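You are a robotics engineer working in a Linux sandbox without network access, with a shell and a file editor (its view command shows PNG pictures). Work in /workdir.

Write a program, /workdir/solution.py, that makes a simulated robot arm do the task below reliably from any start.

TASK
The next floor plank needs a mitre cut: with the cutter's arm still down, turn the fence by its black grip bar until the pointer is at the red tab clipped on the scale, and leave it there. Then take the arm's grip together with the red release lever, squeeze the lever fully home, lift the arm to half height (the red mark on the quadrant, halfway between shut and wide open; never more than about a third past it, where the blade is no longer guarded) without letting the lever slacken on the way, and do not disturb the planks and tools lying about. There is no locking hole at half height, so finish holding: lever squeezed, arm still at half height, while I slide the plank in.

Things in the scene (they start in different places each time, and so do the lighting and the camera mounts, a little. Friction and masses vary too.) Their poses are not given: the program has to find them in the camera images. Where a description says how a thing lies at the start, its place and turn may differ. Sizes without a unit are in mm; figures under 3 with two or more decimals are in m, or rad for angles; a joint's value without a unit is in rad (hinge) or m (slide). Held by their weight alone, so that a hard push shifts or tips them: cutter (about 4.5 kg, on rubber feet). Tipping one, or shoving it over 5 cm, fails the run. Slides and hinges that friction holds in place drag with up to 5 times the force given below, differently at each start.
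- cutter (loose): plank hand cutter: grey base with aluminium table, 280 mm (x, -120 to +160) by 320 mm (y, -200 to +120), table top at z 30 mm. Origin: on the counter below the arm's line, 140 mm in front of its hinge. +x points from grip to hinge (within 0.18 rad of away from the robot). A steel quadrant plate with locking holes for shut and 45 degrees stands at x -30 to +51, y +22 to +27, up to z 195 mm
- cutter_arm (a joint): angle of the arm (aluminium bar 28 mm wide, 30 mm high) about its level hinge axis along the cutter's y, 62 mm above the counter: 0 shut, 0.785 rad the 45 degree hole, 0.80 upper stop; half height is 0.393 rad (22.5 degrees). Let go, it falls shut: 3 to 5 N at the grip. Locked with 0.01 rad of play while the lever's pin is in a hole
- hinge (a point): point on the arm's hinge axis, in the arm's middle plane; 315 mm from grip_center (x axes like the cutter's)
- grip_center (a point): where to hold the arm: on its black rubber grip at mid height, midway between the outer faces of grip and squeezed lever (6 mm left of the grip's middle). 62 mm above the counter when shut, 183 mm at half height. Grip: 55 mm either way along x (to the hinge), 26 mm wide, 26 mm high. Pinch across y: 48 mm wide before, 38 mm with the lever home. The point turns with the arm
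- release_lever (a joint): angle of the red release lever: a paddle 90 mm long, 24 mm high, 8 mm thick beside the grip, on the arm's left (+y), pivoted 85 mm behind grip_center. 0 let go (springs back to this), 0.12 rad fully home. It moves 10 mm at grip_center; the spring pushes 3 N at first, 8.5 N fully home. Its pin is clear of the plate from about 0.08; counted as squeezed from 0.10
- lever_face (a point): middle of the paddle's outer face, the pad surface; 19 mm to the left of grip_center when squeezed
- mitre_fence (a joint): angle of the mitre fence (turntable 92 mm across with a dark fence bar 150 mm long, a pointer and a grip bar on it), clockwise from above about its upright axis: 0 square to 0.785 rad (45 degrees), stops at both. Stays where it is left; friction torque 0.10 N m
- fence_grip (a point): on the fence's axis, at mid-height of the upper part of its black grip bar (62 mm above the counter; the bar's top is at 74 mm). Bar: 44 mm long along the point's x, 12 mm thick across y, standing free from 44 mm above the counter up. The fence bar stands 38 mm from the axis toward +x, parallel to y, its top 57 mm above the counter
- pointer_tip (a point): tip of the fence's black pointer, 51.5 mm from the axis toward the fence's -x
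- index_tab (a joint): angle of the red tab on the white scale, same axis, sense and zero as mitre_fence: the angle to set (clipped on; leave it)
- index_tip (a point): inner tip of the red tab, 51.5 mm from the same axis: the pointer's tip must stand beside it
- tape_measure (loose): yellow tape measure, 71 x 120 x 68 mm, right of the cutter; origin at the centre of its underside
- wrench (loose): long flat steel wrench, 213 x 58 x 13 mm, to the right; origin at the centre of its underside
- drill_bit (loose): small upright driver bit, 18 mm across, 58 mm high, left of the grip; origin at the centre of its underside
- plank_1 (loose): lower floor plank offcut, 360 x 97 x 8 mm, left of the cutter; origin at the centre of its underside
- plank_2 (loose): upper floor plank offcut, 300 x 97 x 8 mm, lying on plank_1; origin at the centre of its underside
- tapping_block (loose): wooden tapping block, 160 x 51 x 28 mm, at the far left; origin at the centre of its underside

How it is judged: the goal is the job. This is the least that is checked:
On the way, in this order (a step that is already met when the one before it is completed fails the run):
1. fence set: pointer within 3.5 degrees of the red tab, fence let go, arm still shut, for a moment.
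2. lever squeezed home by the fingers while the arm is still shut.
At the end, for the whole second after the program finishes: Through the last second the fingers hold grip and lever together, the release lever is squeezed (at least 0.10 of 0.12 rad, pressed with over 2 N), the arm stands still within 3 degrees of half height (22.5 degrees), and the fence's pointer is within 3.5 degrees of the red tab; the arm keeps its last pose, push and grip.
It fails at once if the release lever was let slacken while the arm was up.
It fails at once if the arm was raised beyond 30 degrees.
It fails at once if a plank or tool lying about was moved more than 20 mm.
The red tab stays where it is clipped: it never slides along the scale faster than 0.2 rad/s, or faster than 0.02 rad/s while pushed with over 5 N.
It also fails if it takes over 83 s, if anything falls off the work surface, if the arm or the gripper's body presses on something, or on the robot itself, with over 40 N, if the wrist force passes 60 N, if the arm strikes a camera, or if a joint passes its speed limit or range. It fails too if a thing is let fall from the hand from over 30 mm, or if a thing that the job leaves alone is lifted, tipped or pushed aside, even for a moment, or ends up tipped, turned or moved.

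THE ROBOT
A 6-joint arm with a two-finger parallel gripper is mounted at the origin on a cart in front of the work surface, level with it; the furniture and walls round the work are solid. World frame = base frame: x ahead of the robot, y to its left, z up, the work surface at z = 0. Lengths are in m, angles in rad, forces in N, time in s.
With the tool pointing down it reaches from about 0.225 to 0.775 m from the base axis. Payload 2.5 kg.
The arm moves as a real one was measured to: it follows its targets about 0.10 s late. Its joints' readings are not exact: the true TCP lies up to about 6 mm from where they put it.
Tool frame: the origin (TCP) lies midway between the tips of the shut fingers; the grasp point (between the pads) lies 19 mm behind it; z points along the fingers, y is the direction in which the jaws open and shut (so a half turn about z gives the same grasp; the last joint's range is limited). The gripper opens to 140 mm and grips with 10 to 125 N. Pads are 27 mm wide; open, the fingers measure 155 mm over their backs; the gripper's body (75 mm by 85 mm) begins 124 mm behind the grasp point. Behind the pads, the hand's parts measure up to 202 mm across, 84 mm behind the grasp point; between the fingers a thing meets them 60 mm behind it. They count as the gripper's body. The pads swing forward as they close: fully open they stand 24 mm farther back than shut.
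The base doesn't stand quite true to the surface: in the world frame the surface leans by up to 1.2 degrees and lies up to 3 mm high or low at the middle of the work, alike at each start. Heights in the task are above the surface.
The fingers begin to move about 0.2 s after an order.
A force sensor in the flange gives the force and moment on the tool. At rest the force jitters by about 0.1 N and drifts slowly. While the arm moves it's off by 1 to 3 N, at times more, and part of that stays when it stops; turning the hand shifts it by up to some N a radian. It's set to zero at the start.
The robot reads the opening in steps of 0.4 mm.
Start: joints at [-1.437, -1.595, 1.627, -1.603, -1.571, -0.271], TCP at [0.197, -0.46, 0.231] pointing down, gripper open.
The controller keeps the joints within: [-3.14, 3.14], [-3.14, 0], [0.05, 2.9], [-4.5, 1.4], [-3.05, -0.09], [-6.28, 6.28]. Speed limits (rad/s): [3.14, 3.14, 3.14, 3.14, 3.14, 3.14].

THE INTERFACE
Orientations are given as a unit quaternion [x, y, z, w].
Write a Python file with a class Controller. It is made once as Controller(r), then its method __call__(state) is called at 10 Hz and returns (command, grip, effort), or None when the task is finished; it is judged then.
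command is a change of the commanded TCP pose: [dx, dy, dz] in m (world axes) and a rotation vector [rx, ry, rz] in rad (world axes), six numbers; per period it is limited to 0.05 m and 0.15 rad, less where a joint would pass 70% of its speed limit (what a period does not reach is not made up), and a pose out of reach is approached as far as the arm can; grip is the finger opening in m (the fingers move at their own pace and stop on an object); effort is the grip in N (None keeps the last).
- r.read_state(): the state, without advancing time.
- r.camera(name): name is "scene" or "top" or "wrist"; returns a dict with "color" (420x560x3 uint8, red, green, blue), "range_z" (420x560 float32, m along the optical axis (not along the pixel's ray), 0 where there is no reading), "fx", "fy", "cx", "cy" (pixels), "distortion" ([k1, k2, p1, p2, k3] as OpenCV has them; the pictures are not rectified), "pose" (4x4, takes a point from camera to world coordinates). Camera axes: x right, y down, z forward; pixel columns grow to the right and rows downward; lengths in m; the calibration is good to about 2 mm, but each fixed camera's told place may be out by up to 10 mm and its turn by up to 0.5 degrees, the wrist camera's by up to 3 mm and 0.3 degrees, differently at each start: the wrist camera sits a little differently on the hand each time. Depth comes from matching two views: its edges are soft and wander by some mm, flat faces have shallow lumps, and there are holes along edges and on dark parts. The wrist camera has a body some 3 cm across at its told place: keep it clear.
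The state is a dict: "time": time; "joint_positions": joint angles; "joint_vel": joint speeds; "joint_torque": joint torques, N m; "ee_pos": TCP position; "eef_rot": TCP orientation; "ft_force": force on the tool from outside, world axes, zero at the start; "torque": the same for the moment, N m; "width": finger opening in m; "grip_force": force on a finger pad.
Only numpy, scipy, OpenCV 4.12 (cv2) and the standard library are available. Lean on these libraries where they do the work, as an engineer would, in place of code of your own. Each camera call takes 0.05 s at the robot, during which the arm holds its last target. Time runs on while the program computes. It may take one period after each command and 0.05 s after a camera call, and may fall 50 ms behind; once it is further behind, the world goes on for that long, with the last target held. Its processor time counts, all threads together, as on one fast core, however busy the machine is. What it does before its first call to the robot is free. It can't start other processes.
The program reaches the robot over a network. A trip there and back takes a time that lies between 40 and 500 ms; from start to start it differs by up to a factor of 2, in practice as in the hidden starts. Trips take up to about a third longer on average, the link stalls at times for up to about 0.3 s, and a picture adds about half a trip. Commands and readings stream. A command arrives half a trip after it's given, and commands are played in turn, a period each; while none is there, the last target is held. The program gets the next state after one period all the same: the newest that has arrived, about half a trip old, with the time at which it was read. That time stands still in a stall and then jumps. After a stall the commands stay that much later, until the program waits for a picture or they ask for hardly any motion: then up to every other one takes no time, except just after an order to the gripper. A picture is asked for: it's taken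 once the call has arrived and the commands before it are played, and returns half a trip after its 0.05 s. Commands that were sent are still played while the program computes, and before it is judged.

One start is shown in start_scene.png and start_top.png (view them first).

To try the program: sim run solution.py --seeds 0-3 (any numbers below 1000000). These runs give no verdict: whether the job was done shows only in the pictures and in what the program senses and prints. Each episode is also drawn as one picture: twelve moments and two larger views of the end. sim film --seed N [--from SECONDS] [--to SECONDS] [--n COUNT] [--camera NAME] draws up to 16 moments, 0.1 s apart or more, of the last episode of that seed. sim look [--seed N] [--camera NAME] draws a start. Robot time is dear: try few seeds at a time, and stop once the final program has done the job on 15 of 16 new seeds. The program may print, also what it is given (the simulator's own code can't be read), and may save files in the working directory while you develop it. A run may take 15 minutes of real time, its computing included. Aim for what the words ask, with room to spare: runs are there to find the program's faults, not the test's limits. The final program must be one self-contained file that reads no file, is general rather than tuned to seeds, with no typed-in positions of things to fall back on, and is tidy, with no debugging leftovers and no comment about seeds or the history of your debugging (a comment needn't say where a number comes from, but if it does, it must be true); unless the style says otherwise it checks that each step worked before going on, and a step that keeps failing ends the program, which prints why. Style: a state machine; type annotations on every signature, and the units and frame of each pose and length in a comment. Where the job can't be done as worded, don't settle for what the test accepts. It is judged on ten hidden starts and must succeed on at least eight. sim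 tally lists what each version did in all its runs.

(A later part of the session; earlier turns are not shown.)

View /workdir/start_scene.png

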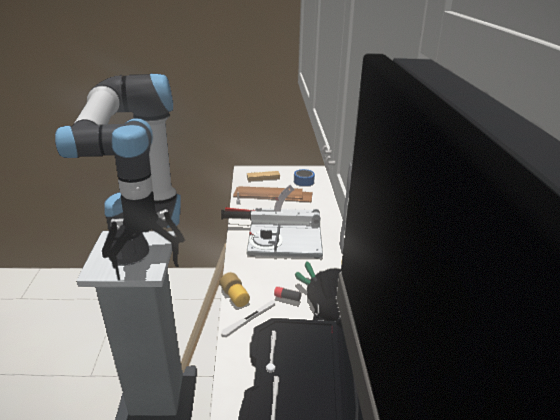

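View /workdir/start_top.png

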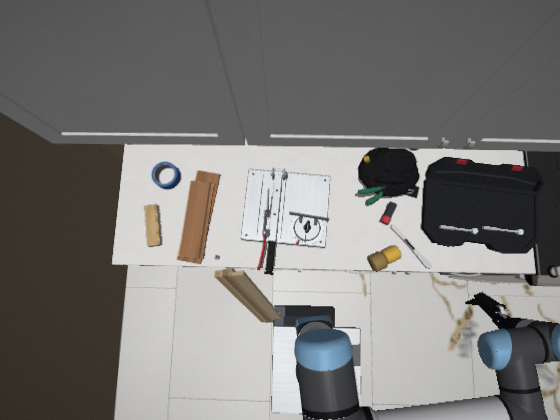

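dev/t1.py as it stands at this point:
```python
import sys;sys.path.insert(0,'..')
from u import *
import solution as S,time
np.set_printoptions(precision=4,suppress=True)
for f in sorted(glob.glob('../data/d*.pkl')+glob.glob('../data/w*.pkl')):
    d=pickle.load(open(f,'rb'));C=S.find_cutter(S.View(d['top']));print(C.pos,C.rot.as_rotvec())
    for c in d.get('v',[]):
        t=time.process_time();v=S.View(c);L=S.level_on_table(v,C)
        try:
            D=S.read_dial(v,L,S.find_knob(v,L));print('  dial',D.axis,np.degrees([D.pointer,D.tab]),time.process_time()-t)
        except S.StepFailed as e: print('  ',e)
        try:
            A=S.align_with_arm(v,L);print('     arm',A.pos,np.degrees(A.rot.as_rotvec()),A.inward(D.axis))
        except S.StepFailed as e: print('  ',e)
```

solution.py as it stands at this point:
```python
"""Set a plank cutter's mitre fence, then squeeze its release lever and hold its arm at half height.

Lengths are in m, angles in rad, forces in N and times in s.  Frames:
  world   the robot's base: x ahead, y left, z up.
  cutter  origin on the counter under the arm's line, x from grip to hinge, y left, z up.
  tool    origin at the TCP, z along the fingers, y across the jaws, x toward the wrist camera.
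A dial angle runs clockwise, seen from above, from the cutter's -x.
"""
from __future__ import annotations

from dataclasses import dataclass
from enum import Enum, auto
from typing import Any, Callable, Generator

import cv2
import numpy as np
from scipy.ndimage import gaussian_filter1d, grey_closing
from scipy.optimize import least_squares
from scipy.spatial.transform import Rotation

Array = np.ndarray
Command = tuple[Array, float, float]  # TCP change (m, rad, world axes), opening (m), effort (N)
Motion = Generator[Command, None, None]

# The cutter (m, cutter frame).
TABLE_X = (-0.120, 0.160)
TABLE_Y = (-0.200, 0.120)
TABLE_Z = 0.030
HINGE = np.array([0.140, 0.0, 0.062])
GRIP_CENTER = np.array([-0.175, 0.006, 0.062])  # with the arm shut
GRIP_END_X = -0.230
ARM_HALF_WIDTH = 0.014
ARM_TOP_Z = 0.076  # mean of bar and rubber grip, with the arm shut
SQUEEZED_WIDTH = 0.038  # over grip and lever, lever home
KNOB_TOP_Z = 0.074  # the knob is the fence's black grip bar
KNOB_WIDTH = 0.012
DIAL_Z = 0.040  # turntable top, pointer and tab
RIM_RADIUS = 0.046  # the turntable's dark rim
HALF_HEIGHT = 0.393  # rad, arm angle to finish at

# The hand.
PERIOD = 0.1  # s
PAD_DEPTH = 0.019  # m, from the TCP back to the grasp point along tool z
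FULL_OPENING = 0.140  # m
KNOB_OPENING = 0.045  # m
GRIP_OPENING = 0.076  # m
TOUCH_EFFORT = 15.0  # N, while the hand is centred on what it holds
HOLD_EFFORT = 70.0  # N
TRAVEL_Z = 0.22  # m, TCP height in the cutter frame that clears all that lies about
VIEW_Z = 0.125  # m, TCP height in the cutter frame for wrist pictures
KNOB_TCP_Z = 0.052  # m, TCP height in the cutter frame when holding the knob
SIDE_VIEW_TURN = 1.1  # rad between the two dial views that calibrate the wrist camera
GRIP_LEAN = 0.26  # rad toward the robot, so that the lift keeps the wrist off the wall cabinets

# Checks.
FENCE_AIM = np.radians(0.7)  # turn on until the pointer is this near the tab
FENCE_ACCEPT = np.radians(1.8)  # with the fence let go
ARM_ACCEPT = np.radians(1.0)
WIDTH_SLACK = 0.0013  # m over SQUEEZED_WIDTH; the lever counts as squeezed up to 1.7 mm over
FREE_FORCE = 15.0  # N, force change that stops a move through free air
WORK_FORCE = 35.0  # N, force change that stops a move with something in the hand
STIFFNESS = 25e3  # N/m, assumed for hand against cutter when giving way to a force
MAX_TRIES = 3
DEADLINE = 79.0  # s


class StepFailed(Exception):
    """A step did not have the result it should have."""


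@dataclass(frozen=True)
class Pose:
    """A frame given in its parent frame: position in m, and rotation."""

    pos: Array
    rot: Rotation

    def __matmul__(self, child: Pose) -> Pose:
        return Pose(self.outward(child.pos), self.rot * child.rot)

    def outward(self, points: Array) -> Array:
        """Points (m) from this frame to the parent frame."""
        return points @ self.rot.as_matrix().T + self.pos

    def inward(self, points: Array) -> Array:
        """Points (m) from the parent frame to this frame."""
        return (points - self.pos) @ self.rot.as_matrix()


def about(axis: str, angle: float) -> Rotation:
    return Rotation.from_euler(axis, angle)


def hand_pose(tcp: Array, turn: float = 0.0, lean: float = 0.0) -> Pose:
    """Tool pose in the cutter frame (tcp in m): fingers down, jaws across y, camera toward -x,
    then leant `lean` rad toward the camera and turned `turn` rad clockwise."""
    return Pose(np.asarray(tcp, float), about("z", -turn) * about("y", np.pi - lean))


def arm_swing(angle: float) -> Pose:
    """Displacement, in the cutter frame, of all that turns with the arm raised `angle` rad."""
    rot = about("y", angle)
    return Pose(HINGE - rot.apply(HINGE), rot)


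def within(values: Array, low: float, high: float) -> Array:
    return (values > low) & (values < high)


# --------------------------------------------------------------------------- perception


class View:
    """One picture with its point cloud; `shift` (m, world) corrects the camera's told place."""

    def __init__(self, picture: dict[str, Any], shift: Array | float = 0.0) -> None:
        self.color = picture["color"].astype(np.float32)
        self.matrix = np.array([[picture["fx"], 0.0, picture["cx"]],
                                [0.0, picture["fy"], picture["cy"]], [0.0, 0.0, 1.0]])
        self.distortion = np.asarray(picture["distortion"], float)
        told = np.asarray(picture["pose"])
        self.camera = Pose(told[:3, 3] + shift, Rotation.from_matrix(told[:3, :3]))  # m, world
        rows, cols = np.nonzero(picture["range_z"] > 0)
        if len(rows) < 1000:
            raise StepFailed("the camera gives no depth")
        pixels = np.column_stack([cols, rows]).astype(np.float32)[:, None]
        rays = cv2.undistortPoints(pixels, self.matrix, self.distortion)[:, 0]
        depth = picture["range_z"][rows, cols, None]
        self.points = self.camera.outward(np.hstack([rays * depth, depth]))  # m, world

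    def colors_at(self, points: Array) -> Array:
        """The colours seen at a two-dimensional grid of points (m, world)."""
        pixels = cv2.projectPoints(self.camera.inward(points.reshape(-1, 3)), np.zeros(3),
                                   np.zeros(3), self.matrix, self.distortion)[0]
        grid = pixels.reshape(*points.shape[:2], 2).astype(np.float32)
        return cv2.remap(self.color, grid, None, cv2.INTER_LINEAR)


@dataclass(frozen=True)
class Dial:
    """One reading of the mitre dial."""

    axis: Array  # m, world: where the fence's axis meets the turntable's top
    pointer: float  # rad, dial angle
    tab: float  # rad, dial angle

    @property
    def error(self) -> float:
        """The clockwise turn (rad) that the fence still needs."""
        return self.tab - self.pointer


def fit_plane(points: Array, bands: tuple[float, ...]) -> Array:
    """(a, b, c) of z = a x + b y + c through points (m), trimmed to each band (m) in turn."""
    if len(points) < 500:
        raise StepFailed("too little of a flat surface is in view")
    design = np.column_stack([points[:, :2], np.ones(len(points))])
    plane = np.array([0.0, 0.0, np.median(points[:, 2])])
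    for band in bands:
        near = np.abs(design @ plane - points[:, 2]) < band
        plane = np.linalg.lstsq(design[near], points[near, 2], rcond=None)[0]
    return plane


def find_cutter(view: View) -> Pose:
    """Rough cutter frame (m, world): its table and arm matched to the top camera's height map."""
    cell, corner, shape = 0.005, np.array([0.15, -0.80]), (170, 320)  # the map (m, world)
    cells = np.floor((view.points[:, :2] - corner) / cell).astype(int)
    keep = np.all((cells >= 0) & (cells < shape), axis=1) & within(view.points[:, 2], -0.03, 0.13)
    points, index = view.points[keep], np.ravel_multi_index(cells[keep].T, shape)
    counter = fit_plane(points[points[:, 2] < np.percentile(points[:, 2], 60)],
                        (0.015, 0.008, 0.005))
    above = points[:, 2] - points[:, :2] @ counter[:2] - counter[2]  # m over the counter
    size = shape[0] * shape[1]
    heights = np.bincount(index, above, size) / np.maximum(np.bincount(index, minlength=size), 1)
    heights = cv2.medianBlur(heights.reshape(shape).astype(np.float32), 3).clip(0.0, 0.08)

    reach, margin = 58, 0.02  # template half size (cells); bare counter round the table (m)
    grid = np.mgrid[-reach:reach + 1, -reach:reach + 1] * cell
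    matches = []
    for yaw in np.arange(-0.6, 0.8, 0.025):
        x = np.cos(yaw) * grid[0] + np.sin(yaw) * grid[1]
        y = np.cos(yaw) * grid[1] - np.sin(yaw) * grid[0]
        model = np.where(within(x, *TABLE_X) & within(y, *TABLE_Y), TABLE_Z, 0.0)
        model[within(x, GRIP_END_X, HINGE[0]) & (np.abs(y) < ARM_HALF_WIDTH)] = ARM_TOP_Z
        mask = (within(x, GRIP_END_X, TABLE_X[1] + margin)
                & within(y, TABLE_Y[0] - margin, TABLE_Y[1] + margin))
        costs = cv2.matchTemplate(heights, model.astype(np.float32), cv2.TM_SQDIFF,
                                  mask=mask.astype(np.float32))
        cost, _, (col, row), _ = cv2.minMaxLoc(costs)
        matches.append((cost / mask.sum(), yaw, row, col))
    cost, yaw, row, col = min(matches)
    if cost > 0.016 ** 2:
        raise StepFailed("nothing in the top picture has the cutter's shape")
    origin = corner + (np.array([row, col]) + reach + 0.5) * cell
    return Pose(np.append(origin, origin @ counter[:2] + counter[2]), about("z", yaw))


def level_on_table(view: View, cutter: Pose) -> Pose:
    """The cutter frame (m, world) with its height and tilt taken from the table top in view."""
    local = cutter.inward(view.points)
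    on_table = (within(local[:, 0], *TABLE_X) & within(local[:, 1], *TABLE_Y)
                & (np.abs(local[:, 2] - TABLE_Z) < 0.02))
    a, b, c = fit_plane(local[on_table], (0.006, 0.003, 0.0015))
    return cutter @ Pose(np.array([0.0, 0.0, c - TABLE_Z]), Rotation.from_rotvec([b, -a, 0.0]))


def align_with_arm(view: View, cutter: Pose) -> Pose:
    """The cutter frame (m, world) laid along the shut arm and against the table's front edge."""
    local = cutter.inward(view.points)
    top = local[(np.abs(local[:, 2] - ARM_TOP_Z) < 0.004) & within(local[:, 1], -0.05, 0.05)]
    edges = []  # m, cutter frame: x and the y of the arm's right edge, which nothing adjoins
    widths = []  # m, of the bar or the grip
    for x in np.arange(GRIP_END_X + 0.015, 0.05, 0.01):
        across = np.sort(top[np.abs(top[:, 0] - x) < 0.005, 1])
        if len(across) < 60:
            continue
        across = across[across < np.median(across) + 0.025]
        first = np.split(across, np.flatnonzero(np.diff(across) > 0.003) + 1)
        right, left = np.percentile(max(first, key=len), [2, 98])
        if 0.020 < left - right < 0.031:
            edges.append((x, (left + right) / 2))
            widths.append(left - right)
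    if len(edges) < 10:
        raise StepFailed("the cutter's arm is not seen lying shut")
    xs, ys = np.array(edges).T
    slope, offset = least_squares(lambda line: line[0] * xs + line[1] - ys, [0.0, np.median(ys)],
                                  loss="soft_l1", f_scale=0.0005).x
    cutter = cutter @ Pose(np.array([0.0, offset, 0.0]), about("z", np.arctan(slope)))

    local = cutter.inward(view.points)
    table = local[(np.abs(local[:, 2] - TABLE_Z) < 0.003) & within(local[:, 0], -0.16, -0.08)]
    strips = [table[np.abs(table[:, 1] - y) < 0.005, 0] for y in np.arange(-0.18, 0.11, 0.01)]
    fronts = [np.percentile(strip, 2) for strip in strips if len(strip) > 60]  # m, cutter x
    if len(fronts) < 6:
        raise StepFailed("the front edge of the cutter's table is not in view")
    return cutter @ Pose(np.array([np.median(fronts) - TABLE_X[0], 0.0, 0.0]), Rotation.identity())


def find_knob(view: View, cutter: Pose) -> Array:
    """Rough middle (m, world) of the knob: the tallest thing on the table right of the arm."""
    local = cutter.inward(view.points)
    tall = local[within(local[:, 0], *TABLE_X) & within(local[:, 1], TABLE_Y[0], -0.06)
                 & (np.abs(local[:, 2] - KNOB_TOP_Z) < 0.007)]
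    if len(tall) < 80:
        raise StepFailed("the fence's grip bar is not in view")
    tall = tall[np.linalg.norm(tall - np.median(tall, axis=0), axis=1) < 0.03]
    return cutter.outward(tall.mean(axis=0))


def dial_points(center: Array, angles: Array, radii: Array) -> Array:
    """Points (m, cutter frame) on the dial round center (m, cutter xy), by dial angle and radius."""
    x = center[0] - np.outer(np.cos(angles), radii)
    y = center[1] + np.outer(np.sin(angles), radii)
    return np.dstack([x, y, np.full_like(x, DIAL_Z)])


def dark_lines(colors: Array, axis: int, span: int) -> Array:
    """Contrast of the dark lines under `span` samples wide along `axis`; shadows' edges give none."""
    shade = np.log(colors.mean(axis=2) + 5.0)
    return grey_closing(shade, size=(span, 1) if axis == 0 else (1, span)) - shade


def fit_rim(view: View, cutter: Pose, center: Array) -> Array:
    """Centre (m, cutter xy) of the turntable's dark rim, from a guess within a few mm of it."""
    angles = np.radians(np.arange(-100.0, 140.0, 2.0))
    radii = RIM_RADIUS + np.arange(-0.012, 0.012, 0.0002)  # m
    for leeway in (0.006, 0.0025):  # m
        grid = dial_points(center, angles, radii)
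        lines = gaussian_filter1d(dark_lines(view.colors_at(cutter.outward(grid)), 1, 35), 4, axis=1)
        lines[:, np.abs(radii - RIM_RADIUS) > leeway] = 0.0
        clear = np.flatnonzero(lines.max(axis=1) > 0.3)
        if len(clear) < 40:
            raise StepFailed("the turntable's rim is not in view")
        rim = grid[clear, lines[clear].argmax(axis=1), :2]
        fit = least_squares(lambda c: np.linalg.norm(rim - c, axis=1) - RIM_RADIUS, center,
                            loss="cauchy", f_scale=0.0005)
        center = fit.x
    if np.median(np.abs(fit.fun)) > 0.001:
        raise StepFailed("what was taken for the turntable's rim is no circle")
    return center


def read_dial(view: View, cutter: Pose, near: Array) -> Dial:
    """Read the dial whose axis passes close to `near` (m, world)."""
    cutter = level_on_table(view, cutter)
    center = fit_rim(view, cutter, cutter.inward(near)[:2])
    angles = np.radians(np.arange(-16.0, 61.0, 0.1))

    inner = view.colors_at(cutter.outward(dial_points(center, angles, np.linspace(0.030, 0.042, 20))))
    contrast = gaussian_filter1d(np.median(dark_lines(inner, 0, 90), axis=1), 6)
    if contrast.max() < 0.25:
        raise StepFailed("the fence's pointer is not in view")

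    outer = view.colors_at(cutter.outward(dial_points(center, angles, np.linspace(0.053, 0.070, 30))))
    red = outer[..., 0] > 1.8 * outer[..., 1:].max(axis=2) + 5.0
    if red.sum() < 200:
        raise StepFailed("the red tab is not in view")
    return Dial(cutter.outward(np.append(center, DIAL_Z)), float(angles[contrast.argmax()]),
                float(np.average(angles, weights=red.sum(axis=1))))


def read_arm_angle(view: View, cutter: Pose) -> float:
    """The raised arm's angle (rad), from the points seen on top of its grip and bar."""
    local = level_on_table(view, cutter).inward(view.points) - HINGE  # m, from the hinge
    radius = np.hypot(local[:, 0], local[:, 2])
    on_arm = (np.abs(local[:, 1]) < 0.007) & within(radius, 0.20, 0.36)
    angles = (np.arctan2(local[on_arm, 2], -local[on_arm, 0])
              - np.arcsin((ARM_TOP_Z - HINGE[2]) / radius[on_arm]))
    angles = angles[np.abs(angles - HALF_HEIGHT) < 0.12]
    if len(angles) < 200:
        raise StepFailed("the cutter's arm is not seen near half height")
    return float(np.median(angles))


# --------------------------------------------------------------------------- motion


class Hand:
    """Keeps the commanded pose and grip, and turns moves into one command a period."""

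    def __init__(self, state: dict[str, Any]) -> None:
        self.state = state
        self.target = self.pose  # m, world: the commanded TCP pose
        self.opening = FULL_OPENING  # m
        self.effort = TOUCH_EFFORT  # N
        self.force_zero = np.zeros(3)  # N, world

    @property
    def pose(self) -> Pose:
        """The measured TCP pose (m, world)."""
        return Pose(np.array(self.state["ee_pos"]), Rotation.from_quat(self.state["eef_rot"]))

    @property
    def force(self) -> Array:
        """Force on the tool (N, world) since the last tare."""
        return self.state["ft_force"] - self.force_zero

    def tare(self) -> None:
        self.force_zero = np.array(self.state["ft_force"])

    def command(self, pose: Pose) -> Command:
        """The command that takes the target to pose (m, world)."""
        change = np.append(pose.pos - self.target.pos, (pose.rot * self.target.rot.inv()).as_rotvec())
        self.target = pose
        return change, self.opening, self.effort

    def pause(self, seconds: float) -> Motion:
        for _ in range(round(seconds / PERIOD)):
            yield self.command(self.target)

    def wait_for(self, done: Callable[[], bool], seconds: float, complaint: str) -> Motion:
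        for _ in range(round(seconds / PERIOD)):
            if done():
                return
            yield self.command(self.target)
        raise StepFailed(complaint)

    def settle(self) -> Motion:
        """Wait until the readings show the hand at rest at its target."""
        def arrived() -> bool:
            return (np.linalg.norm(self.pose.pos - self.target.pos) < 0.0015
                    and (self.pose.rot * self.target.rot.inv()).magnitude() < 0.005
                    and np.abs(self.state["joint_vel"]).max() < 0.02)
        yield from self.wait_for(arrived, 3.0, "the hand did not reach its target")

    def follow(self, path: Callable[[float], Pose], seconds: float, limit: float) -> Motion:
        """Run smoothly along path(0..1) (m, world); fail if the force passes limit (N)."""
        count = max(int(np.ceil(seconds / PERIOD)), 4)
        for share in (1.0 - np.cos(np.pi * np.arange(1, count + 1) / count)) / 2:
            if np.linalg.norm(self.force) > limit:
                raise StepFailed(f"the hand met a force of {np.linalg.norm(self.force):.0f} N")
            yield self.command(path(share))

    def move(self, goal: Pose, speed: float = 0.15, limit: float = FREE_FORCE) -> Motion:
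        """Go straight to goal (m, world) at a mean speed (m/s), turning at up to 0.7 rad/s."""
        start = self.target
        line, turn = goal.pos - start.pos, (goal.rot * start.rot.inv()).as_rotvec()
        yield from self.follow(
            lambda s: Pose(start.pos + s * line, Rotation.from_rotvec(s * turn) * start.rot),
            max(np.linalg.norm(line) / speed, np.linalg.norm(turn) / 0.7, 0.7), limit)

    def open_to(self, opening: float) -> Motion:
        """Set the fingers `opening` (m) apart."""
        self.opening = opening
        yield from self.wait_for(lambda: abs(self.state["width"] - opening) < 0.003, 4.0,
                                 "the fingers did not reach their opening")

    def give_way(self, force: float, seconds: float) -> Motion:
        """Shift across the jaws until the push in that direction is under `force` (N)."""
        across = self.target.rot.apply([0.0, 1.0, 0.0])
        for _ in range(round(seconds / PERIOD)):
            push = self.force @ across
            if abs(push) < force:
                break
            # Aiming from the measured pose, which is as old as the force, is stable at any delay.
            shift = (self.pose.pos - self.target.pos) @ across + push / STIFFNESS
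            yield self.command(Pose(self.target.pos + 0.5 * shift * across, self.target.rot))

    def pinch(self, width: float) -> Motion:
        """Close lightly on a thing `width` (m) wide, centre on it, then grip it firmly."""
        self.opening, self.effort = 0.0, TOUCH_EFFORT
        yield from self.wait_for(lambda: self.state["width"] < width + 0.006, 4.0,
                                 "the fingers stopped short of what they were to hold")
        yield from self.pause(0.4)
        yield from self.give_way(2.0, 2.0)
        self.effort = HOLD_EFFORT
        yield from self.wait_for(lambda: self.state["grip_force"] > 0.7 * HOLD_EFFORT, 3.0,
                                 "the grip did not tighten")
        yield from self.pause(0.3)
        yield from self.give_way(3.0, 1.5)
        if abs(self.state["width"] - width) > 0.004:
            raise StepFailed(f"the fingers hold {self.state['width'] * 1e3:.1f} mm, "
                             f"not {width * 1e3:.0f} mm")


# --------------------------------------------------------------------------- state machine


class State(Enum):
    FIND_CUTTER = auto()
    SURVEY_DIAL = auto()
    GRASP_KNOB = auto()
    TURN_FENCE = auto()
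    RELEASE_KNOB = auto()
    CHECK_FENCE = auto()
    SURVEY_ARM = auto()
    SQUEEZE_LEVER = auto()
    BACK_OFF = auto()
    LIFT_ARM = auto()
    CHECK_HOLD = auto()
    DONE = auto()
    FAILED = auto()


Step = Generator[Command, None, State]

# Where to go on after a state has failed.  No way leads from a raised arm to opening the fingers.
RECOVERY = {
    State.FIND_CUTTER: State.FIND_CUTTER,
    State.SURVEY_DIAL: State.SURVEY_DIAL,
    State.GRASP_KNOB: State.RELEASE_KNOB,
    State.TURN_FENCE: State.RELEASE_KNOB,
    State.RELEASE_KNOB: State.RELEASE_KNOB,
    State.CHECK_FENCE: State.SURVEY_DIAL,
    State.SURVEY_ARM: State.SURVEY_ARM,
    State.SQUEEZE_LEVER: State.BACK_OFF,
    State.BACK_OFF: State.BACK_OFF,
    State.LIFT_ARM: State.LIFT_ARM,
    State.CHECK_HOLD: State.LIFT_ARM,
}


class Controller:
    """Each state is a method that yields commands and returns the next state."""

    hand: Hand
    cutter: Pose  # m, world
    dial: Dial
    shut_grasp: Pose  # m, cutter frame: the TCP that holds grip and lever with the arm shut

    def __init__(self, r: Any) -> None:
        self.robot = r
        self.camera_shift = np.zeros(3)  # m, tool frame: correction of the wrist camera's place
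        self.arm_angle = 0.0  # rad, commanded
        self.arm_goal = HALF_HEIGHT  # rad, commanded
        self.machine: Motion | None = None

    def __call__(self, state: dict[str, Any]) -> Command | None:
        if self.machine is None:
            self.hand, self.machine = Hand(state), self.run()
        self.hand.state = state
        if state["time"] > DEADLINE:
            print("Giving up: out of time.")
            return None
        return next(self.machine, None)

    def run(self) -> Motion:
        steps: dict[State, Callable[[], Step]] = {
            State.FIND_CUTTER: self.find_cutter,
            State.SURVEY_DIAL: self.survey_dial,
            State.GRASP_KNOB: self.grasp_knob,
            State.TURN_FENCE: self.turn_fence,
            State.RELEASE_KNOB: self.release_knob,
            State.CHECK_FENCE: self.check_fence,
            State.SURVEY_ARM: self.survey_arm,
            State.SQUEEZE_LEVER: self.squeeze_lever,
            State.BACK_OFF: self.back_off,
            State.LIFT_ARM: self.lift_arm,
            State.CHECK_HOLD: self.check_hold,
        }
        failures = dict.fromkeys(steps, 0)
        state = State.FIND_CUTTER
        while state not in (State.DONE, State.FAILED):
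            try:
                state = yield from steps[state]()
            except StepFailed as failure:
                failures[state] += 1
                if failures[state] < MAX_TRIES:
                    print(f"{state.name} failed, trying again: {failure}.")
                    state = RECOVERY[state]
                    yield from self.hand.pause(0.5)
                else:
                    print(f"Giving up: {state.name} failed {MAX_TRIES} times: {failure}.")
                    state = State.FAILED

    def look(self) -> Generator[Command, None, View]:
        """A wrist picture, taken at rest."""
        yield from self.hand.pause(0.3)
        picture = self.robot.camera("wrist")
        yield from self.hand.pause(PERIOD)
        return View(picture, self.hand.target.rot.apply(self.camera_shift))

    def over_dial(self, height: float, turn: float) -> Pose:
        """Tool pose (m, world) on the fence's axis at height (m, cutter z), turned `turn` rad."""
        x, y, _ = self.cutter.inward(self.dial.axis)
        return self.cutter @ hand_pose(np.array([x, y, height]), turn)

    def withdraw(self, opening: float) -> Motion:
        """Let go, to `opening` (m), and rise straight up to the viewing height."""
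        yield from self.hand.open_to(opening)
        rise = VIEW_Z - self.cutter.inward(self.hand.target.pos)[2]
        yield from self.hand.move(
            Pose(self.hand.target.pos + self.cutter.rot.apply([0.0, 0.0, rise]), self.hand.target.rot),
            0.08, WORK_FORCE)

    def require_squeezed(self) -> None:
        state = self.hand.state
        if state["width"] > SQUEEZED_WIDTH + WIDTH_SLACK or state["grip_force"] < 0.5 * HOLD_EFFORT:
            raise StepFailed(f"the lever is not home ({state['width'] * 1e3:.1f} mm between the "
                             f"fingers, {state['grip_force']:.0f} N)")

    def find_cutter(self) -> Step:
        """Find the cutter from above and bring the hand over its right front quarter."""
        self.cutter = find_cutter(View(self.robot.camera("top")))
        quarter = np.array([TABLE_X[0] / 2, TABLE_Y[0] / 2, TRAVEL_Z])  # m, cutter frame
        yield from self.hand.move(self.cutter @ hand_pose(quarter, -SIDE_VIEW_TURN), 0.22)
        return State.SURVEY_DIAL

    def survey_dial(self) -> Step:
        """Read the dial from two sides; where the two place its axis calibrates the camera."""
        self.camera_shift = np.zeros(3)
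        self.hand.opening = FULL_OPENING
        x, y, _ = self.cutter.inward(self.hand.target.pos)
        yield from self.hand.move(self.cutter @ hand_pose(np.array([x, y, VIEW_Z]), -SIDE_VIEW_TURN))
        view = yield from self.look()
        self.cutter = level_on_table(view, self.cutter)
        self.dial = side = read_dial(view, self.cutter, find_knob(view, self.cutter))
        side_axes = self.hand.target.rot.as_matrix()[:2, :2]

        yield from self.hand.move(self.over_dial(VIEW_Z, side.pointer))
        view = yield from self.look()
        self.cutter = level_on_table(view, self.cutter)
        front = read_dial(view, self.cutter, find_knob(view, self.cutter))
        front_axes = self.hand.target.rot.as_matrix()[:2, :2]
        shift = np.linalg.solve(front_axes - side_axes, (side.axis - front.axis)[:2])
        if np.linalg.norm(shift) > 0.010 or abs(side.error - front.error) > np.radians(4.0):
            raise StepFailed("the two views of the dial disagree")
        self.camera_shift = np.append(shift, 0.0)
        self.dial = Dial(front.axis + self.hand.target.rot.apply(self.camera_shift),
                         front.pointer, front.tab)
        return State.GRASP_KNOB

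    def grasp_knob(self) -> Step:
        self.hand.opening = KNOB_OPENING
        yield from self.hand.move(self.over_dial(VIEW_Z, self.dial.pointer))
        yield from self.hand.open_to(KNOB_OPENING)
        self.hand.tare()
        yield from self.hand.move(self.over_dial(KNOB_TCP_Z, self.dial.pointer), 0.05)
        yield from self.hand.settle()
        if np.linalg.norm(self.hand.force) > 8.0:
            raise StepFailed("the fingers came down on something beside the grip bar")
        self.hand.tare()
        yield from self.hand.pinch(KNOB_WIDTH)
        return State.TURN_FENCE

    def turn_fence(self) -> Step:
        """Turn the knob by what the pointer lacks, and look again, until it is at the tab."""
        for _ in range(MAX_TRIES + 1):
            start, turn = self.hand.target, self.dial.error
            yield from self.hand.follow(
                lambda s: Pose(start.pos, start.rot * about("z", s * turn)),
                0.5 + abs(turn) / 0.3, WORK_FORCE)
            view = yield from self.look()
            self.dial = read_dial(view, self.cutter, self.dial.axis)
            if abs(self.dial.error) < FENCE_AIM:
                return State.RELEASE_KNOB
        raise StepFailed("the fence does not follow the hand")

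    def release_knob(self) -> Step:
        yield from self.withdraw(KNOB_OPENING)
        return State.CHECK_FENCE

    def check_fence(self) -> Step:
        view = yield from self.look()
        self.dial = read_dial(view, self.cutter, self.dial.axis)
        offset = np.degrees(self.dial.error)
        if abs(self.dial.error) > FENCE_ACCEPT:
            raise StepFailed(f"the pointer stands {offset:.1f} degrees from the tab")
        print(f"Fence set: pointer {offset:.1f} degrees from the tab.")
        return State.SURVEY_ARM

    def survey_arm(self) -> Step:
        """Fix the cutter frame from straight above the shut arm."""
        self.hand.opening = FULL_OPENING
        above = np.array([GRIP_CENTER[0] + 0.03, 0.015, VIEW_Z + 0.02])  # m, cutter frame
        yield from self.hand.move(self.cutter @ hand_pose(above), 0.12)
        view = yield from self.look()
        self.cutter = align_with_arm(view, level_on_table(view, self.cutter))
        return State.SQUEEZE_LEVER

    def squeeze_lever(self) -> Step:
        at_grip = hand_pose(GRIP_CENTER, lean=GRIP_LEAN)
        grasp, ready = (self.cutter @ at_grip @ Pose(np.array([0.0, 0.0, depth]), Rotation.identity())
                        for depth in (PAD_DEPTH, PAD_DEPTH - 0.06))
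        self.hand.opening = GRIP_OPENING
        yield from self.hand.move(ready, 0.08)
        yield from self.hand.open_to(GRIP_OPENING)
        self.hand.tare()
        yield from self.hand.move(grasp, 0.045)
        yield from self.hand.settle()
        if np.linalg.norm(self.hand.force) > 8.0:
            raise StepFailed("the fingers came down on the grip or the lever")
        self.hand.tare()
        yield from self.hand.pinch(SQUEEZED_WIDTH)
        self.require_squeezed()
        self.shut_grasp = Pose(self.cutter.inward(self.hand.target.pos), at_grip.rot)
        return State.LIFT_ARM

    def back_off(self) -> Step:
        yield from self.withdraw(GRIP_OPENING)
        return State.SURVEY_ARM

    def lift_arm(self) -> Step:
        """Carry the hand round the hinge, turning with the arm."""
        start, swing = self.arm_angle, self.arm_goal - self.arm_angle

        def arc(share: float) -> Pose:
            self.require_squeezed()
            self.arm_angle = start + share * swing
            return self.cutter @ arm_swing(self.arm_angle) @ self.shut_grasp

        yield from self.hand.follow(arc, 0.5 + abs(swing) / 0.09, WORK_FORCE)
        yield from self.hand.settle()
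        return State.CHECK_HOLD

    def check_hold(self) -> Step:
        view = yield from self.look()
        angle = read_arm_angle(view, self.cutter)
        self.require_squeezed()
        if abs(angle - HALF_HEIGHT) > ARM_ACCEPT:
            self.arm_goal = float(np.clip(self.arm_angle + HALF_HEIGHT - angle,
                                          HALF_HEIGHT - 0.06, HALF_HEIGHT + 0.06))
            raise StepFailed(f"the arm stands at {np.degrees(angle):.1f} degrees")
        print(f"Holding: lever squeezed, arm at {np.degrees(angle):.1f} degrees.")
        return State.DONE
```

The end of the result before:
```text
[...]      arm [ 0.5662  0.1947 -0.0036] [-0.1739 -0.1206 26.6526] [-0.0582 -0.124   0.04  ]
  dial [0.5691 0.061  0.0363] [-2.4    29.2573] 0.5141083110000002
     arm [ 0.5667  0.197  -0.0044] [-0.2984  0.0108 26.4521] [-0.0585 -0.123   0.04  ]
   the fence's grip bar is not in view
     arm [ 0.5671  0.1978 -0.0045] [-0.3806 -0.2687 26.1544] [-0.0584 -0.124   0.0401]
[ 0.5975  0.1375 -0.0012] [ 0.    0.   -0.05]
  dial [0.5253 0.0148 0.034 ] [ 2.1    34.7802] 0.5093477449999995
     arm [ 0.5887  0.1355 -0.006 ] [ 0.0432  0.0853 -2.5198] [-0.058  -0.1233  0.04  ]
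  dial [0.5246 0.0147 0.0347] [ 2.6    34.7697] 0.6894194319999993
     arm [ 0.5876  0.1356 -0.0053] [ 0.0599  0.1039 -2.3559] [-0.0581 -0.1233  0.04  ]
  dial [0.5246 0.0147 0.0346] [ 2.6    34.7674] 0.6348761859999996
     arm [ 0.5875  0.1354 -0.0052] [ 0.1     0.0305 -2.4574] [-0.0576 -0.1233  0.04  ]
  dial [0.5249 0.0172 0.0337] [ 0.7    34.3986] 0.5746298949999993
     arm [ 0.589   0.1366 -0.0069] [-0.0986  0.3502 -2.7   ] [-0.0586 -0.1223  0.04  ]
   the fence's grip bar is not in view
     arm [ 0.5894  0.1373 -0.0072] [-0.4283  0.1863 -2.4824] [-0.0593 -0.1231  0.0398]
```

```bash
cd /workdir; python3 - <<'E'
s=open('solution.py').read()
a=s.index('def fit_rim');b=s.index('def read_dial')
s=s[:a]+'''def fit_rim(view: View, cutter: Pose, center: Array) -> Array:
    """Centre (m, cutter xy) of the turntable, from a guess within a few mm of it.

    The inner edge of the dark rim is used: the outer one merges with the turntable's side."""
    angles = np.radians(np.arange(-100.0, 140.0, 2.0))
    radii = RIM_RADIUS + np.arange(-0.012, 0.014, 0.0002)  # m
    for leeway in (0.006, 0.002):  # m
        grid = dial_points(center, angles, radii)
        colors = view.colors_at(cutter.outward(grid))
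        darkening = gaussian_filter1d(dark_lines(colors, 1, 35), 3, axis=1, order=1)
        darkening[:, np.abs(radii - RIM_RADIUS) > leeway] = 0.0
        clear = np.flatnonzero(darkening.max(axis=1) > 0.025)
        if len(clear) < 40:
            raise StepFailed("the turntable's rim is not in view")
        rim = grid[clear, darkening[clear].argmax(axis=1), :2]
        fit = least_squares(lambda c: np.linalg.norm(rim - c[:2], axis=1) - c[2],
                            [*center, RIM_RADIUS], loss="cauchy", f_scale=0.0005)
        center = fit.x[:2]
    if np.median(np.abs(fit.fun)) > 0.001 or abs(fit.x[2] - RIM_RADIUS) > 0.002:
        raise StepFailed("what was taken for the turntable's rim does not have its shape")
    return center


'''+s[b:]
s=s.replace("RIM_RADIUS = 0.046  # the turntable's dark rim","RIM_RADIUS = 0.044  # inner edge of the turntable's dark rim")
s=s.replace("    widths = []  # m, of the bar or the grip\n","").replace("            widths.append(left - right)\n","").replace("x and the y of the arm's right edge, which nothing adjoins","points (x, y) of the arm's middle line").replace("edges.append","middles.append").replace("edges = []","middles = []").replace("len(edges)","len(middles)").replace("array(edges)","array(middles)")
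s=s.replace("first = np.split","runs = np.split").replace("max(first,","max(runs,")
open('solution.py','w').write(s)
E
cat >> dev/u.py <<'E'
def bar_angle(S,v,L,D):
    L=S.level_on_table(v,L);p=L.inward(v.points)-L.inward(D.axis);p[:,2]+=.04
    u=np.array([np.cos(D.pointer),-np.sin(D.pointer)])
    m=(abs(p[:,2]-.057)<.0025)&(abs(p[:,:2]@u-.04)<.012)&(np.hypot(p[:,0],p[:,1])<.085)
    r=np.hypot(p[:,0],p[:,1]);t=(r>.025)&(r<.04)&(p[:,0]<0)&(p[:,2]<.05)
    if m.sum()<50: return np.nan,np.median(p[t,2])
    k=np.polyfit(p[m,1],p[m,0],1)[0];return round(np.degrees(np.arctan(k)),2),round(np.median(p[t,2]),4)
E
cd dev; sed -i 's/time.process_time()-t)$/bar_angle(S,v,L,D))/' t1.py; sed -i '2a import scipy.optimize as so' t1.py; sed -i '/^np.set_print/a ls=S.least_squares\ndef L2(*a,**k):\n    r=ls(*a,**k)\n    if len(r.x)==3: print("      rim",r.x[2].round(4),len(r.fun),np.median(abs(r.fun)).round(5))\n    return r\nS.least_squares=L2' t1.py; python3 t1.py
```

```text
[0.6425 0.1525 0.0008] [ 0.   0.  -0.2]
[0.6075 0.2175 0.0055] [ 0.    0.   -0.05]
[0.5725 0.1875 0.005 ] [0.   0.   0.45]
      rim 0.046 116 8e-05
      rim 0.0458 113 0.0
  dial [0.5727 0.059  0.0362] [-0.3    28.9312] (np.float64(-0.04), np.float64(0.0396))
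     arm [ 0.5673  0.1946 -0.0042] [-0.2182 -0.0633 26.5697] [-0.0559 -0.1239  0.04  ]
      rim 0.046 112 8e-05
      rim 0.0458 111 0.0
  dial [0.5715 0.0587 0.0368] [-0.2   28.839] (np.float64(-0.52), np.float64(0.0393))
     arm [ 0.5664  0.1948 -0.0037] [-0.2345 -0.0516 26.6876] [-0.0566 -0.1241  0.04  ]
      rim 0.0461 114 8e-05
      rim 0.0458 113 0.0
  dial [0.5716 0.0588 0.0368] [-0.2    28.7741] (np.float64(-0.44), np.float64(0.0394))
     arm [ 0.5662  0.1947 -0.0036] [-0.1739 -0.1206 26.6526] [-0.0561 -0.124   0.04  ]
      rim 0.0459 105 0.00012
      rim 0.0458 103 1e-05
  dial [0.5716 0.0614 0.0363] [-1.1    28.8186] (np.float64(-0.09), np.float64(0.0392))
     arm [ 0.5667  0.197  -0.0044] [-0.2984  0.0108 26.4521] [-0.0561 -0.1238  0.04  ]
   the fence's grip bar is not in view
     arm [ 0.5671  0.1978 -0.0045] [-0.3806 -0.2687 26.1544] [-0.056  -0.1248  0.04  ]
[ 0.5975  0.1375 -0.0012] [ 0.    0.   -0.05]
      rim 0.0461 119 7e-05
      rim 0.0458 118 0.0
  dial [0.5271 0.0141 0.034 ] [ 2.8    34.3023] (np.float64(3.77), np.float64(0.0395))
     arm [ 0.5887  0.1355 -0.006 ] [ 0.0432  0.0853 -2.5198] [-0.0563 -0.124   0.04  ]
      rim 0.0461 118 8e-05
      rim 0.0458 117 0.0
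  dial [0.5264 0.0139 0.0347] [ 3.5    34.2715] (np.float64(3.64), np.float64(0.0392))
     arm [ 0.5876  0.1356 -0.0053] [ 0.0599  0.1039 -2.3559] [-0.0562 -0.1241  0.04  ]
      rim 0.0461 118 8e-05
      rim 0.0458 117 0.0
  dial [0.5265 0.0139 0.0346] [ 3.4    34.2384] (np.float64(3.85), np.float64(0.0394))
     arm [ 0.5875  0.1354 -0.0052] [ 0.1     0.0305 -2.4574] [-0.0557 -0.124   0.04  ]
      rim 0.0459 118 9e-05
      rim 0.0458 118 0.0
  dial [0.5269 0.0157 0.0337] [ 2.7    34.4047] (np.float64(3.18), np.float64(0.0389))
     arm [ 0.589   0.1366 -0.0069] [-0.0986  0.3502 -2.7   ] [-0.0566 -0.1237  0.04  ]
   the fence's grip bar is not in view
     arm [ 0.5894  0.1373 -0.0072] [-0.4283  0.1863 -2.4824] [-0.0573 -0.1245  0.0398]
```

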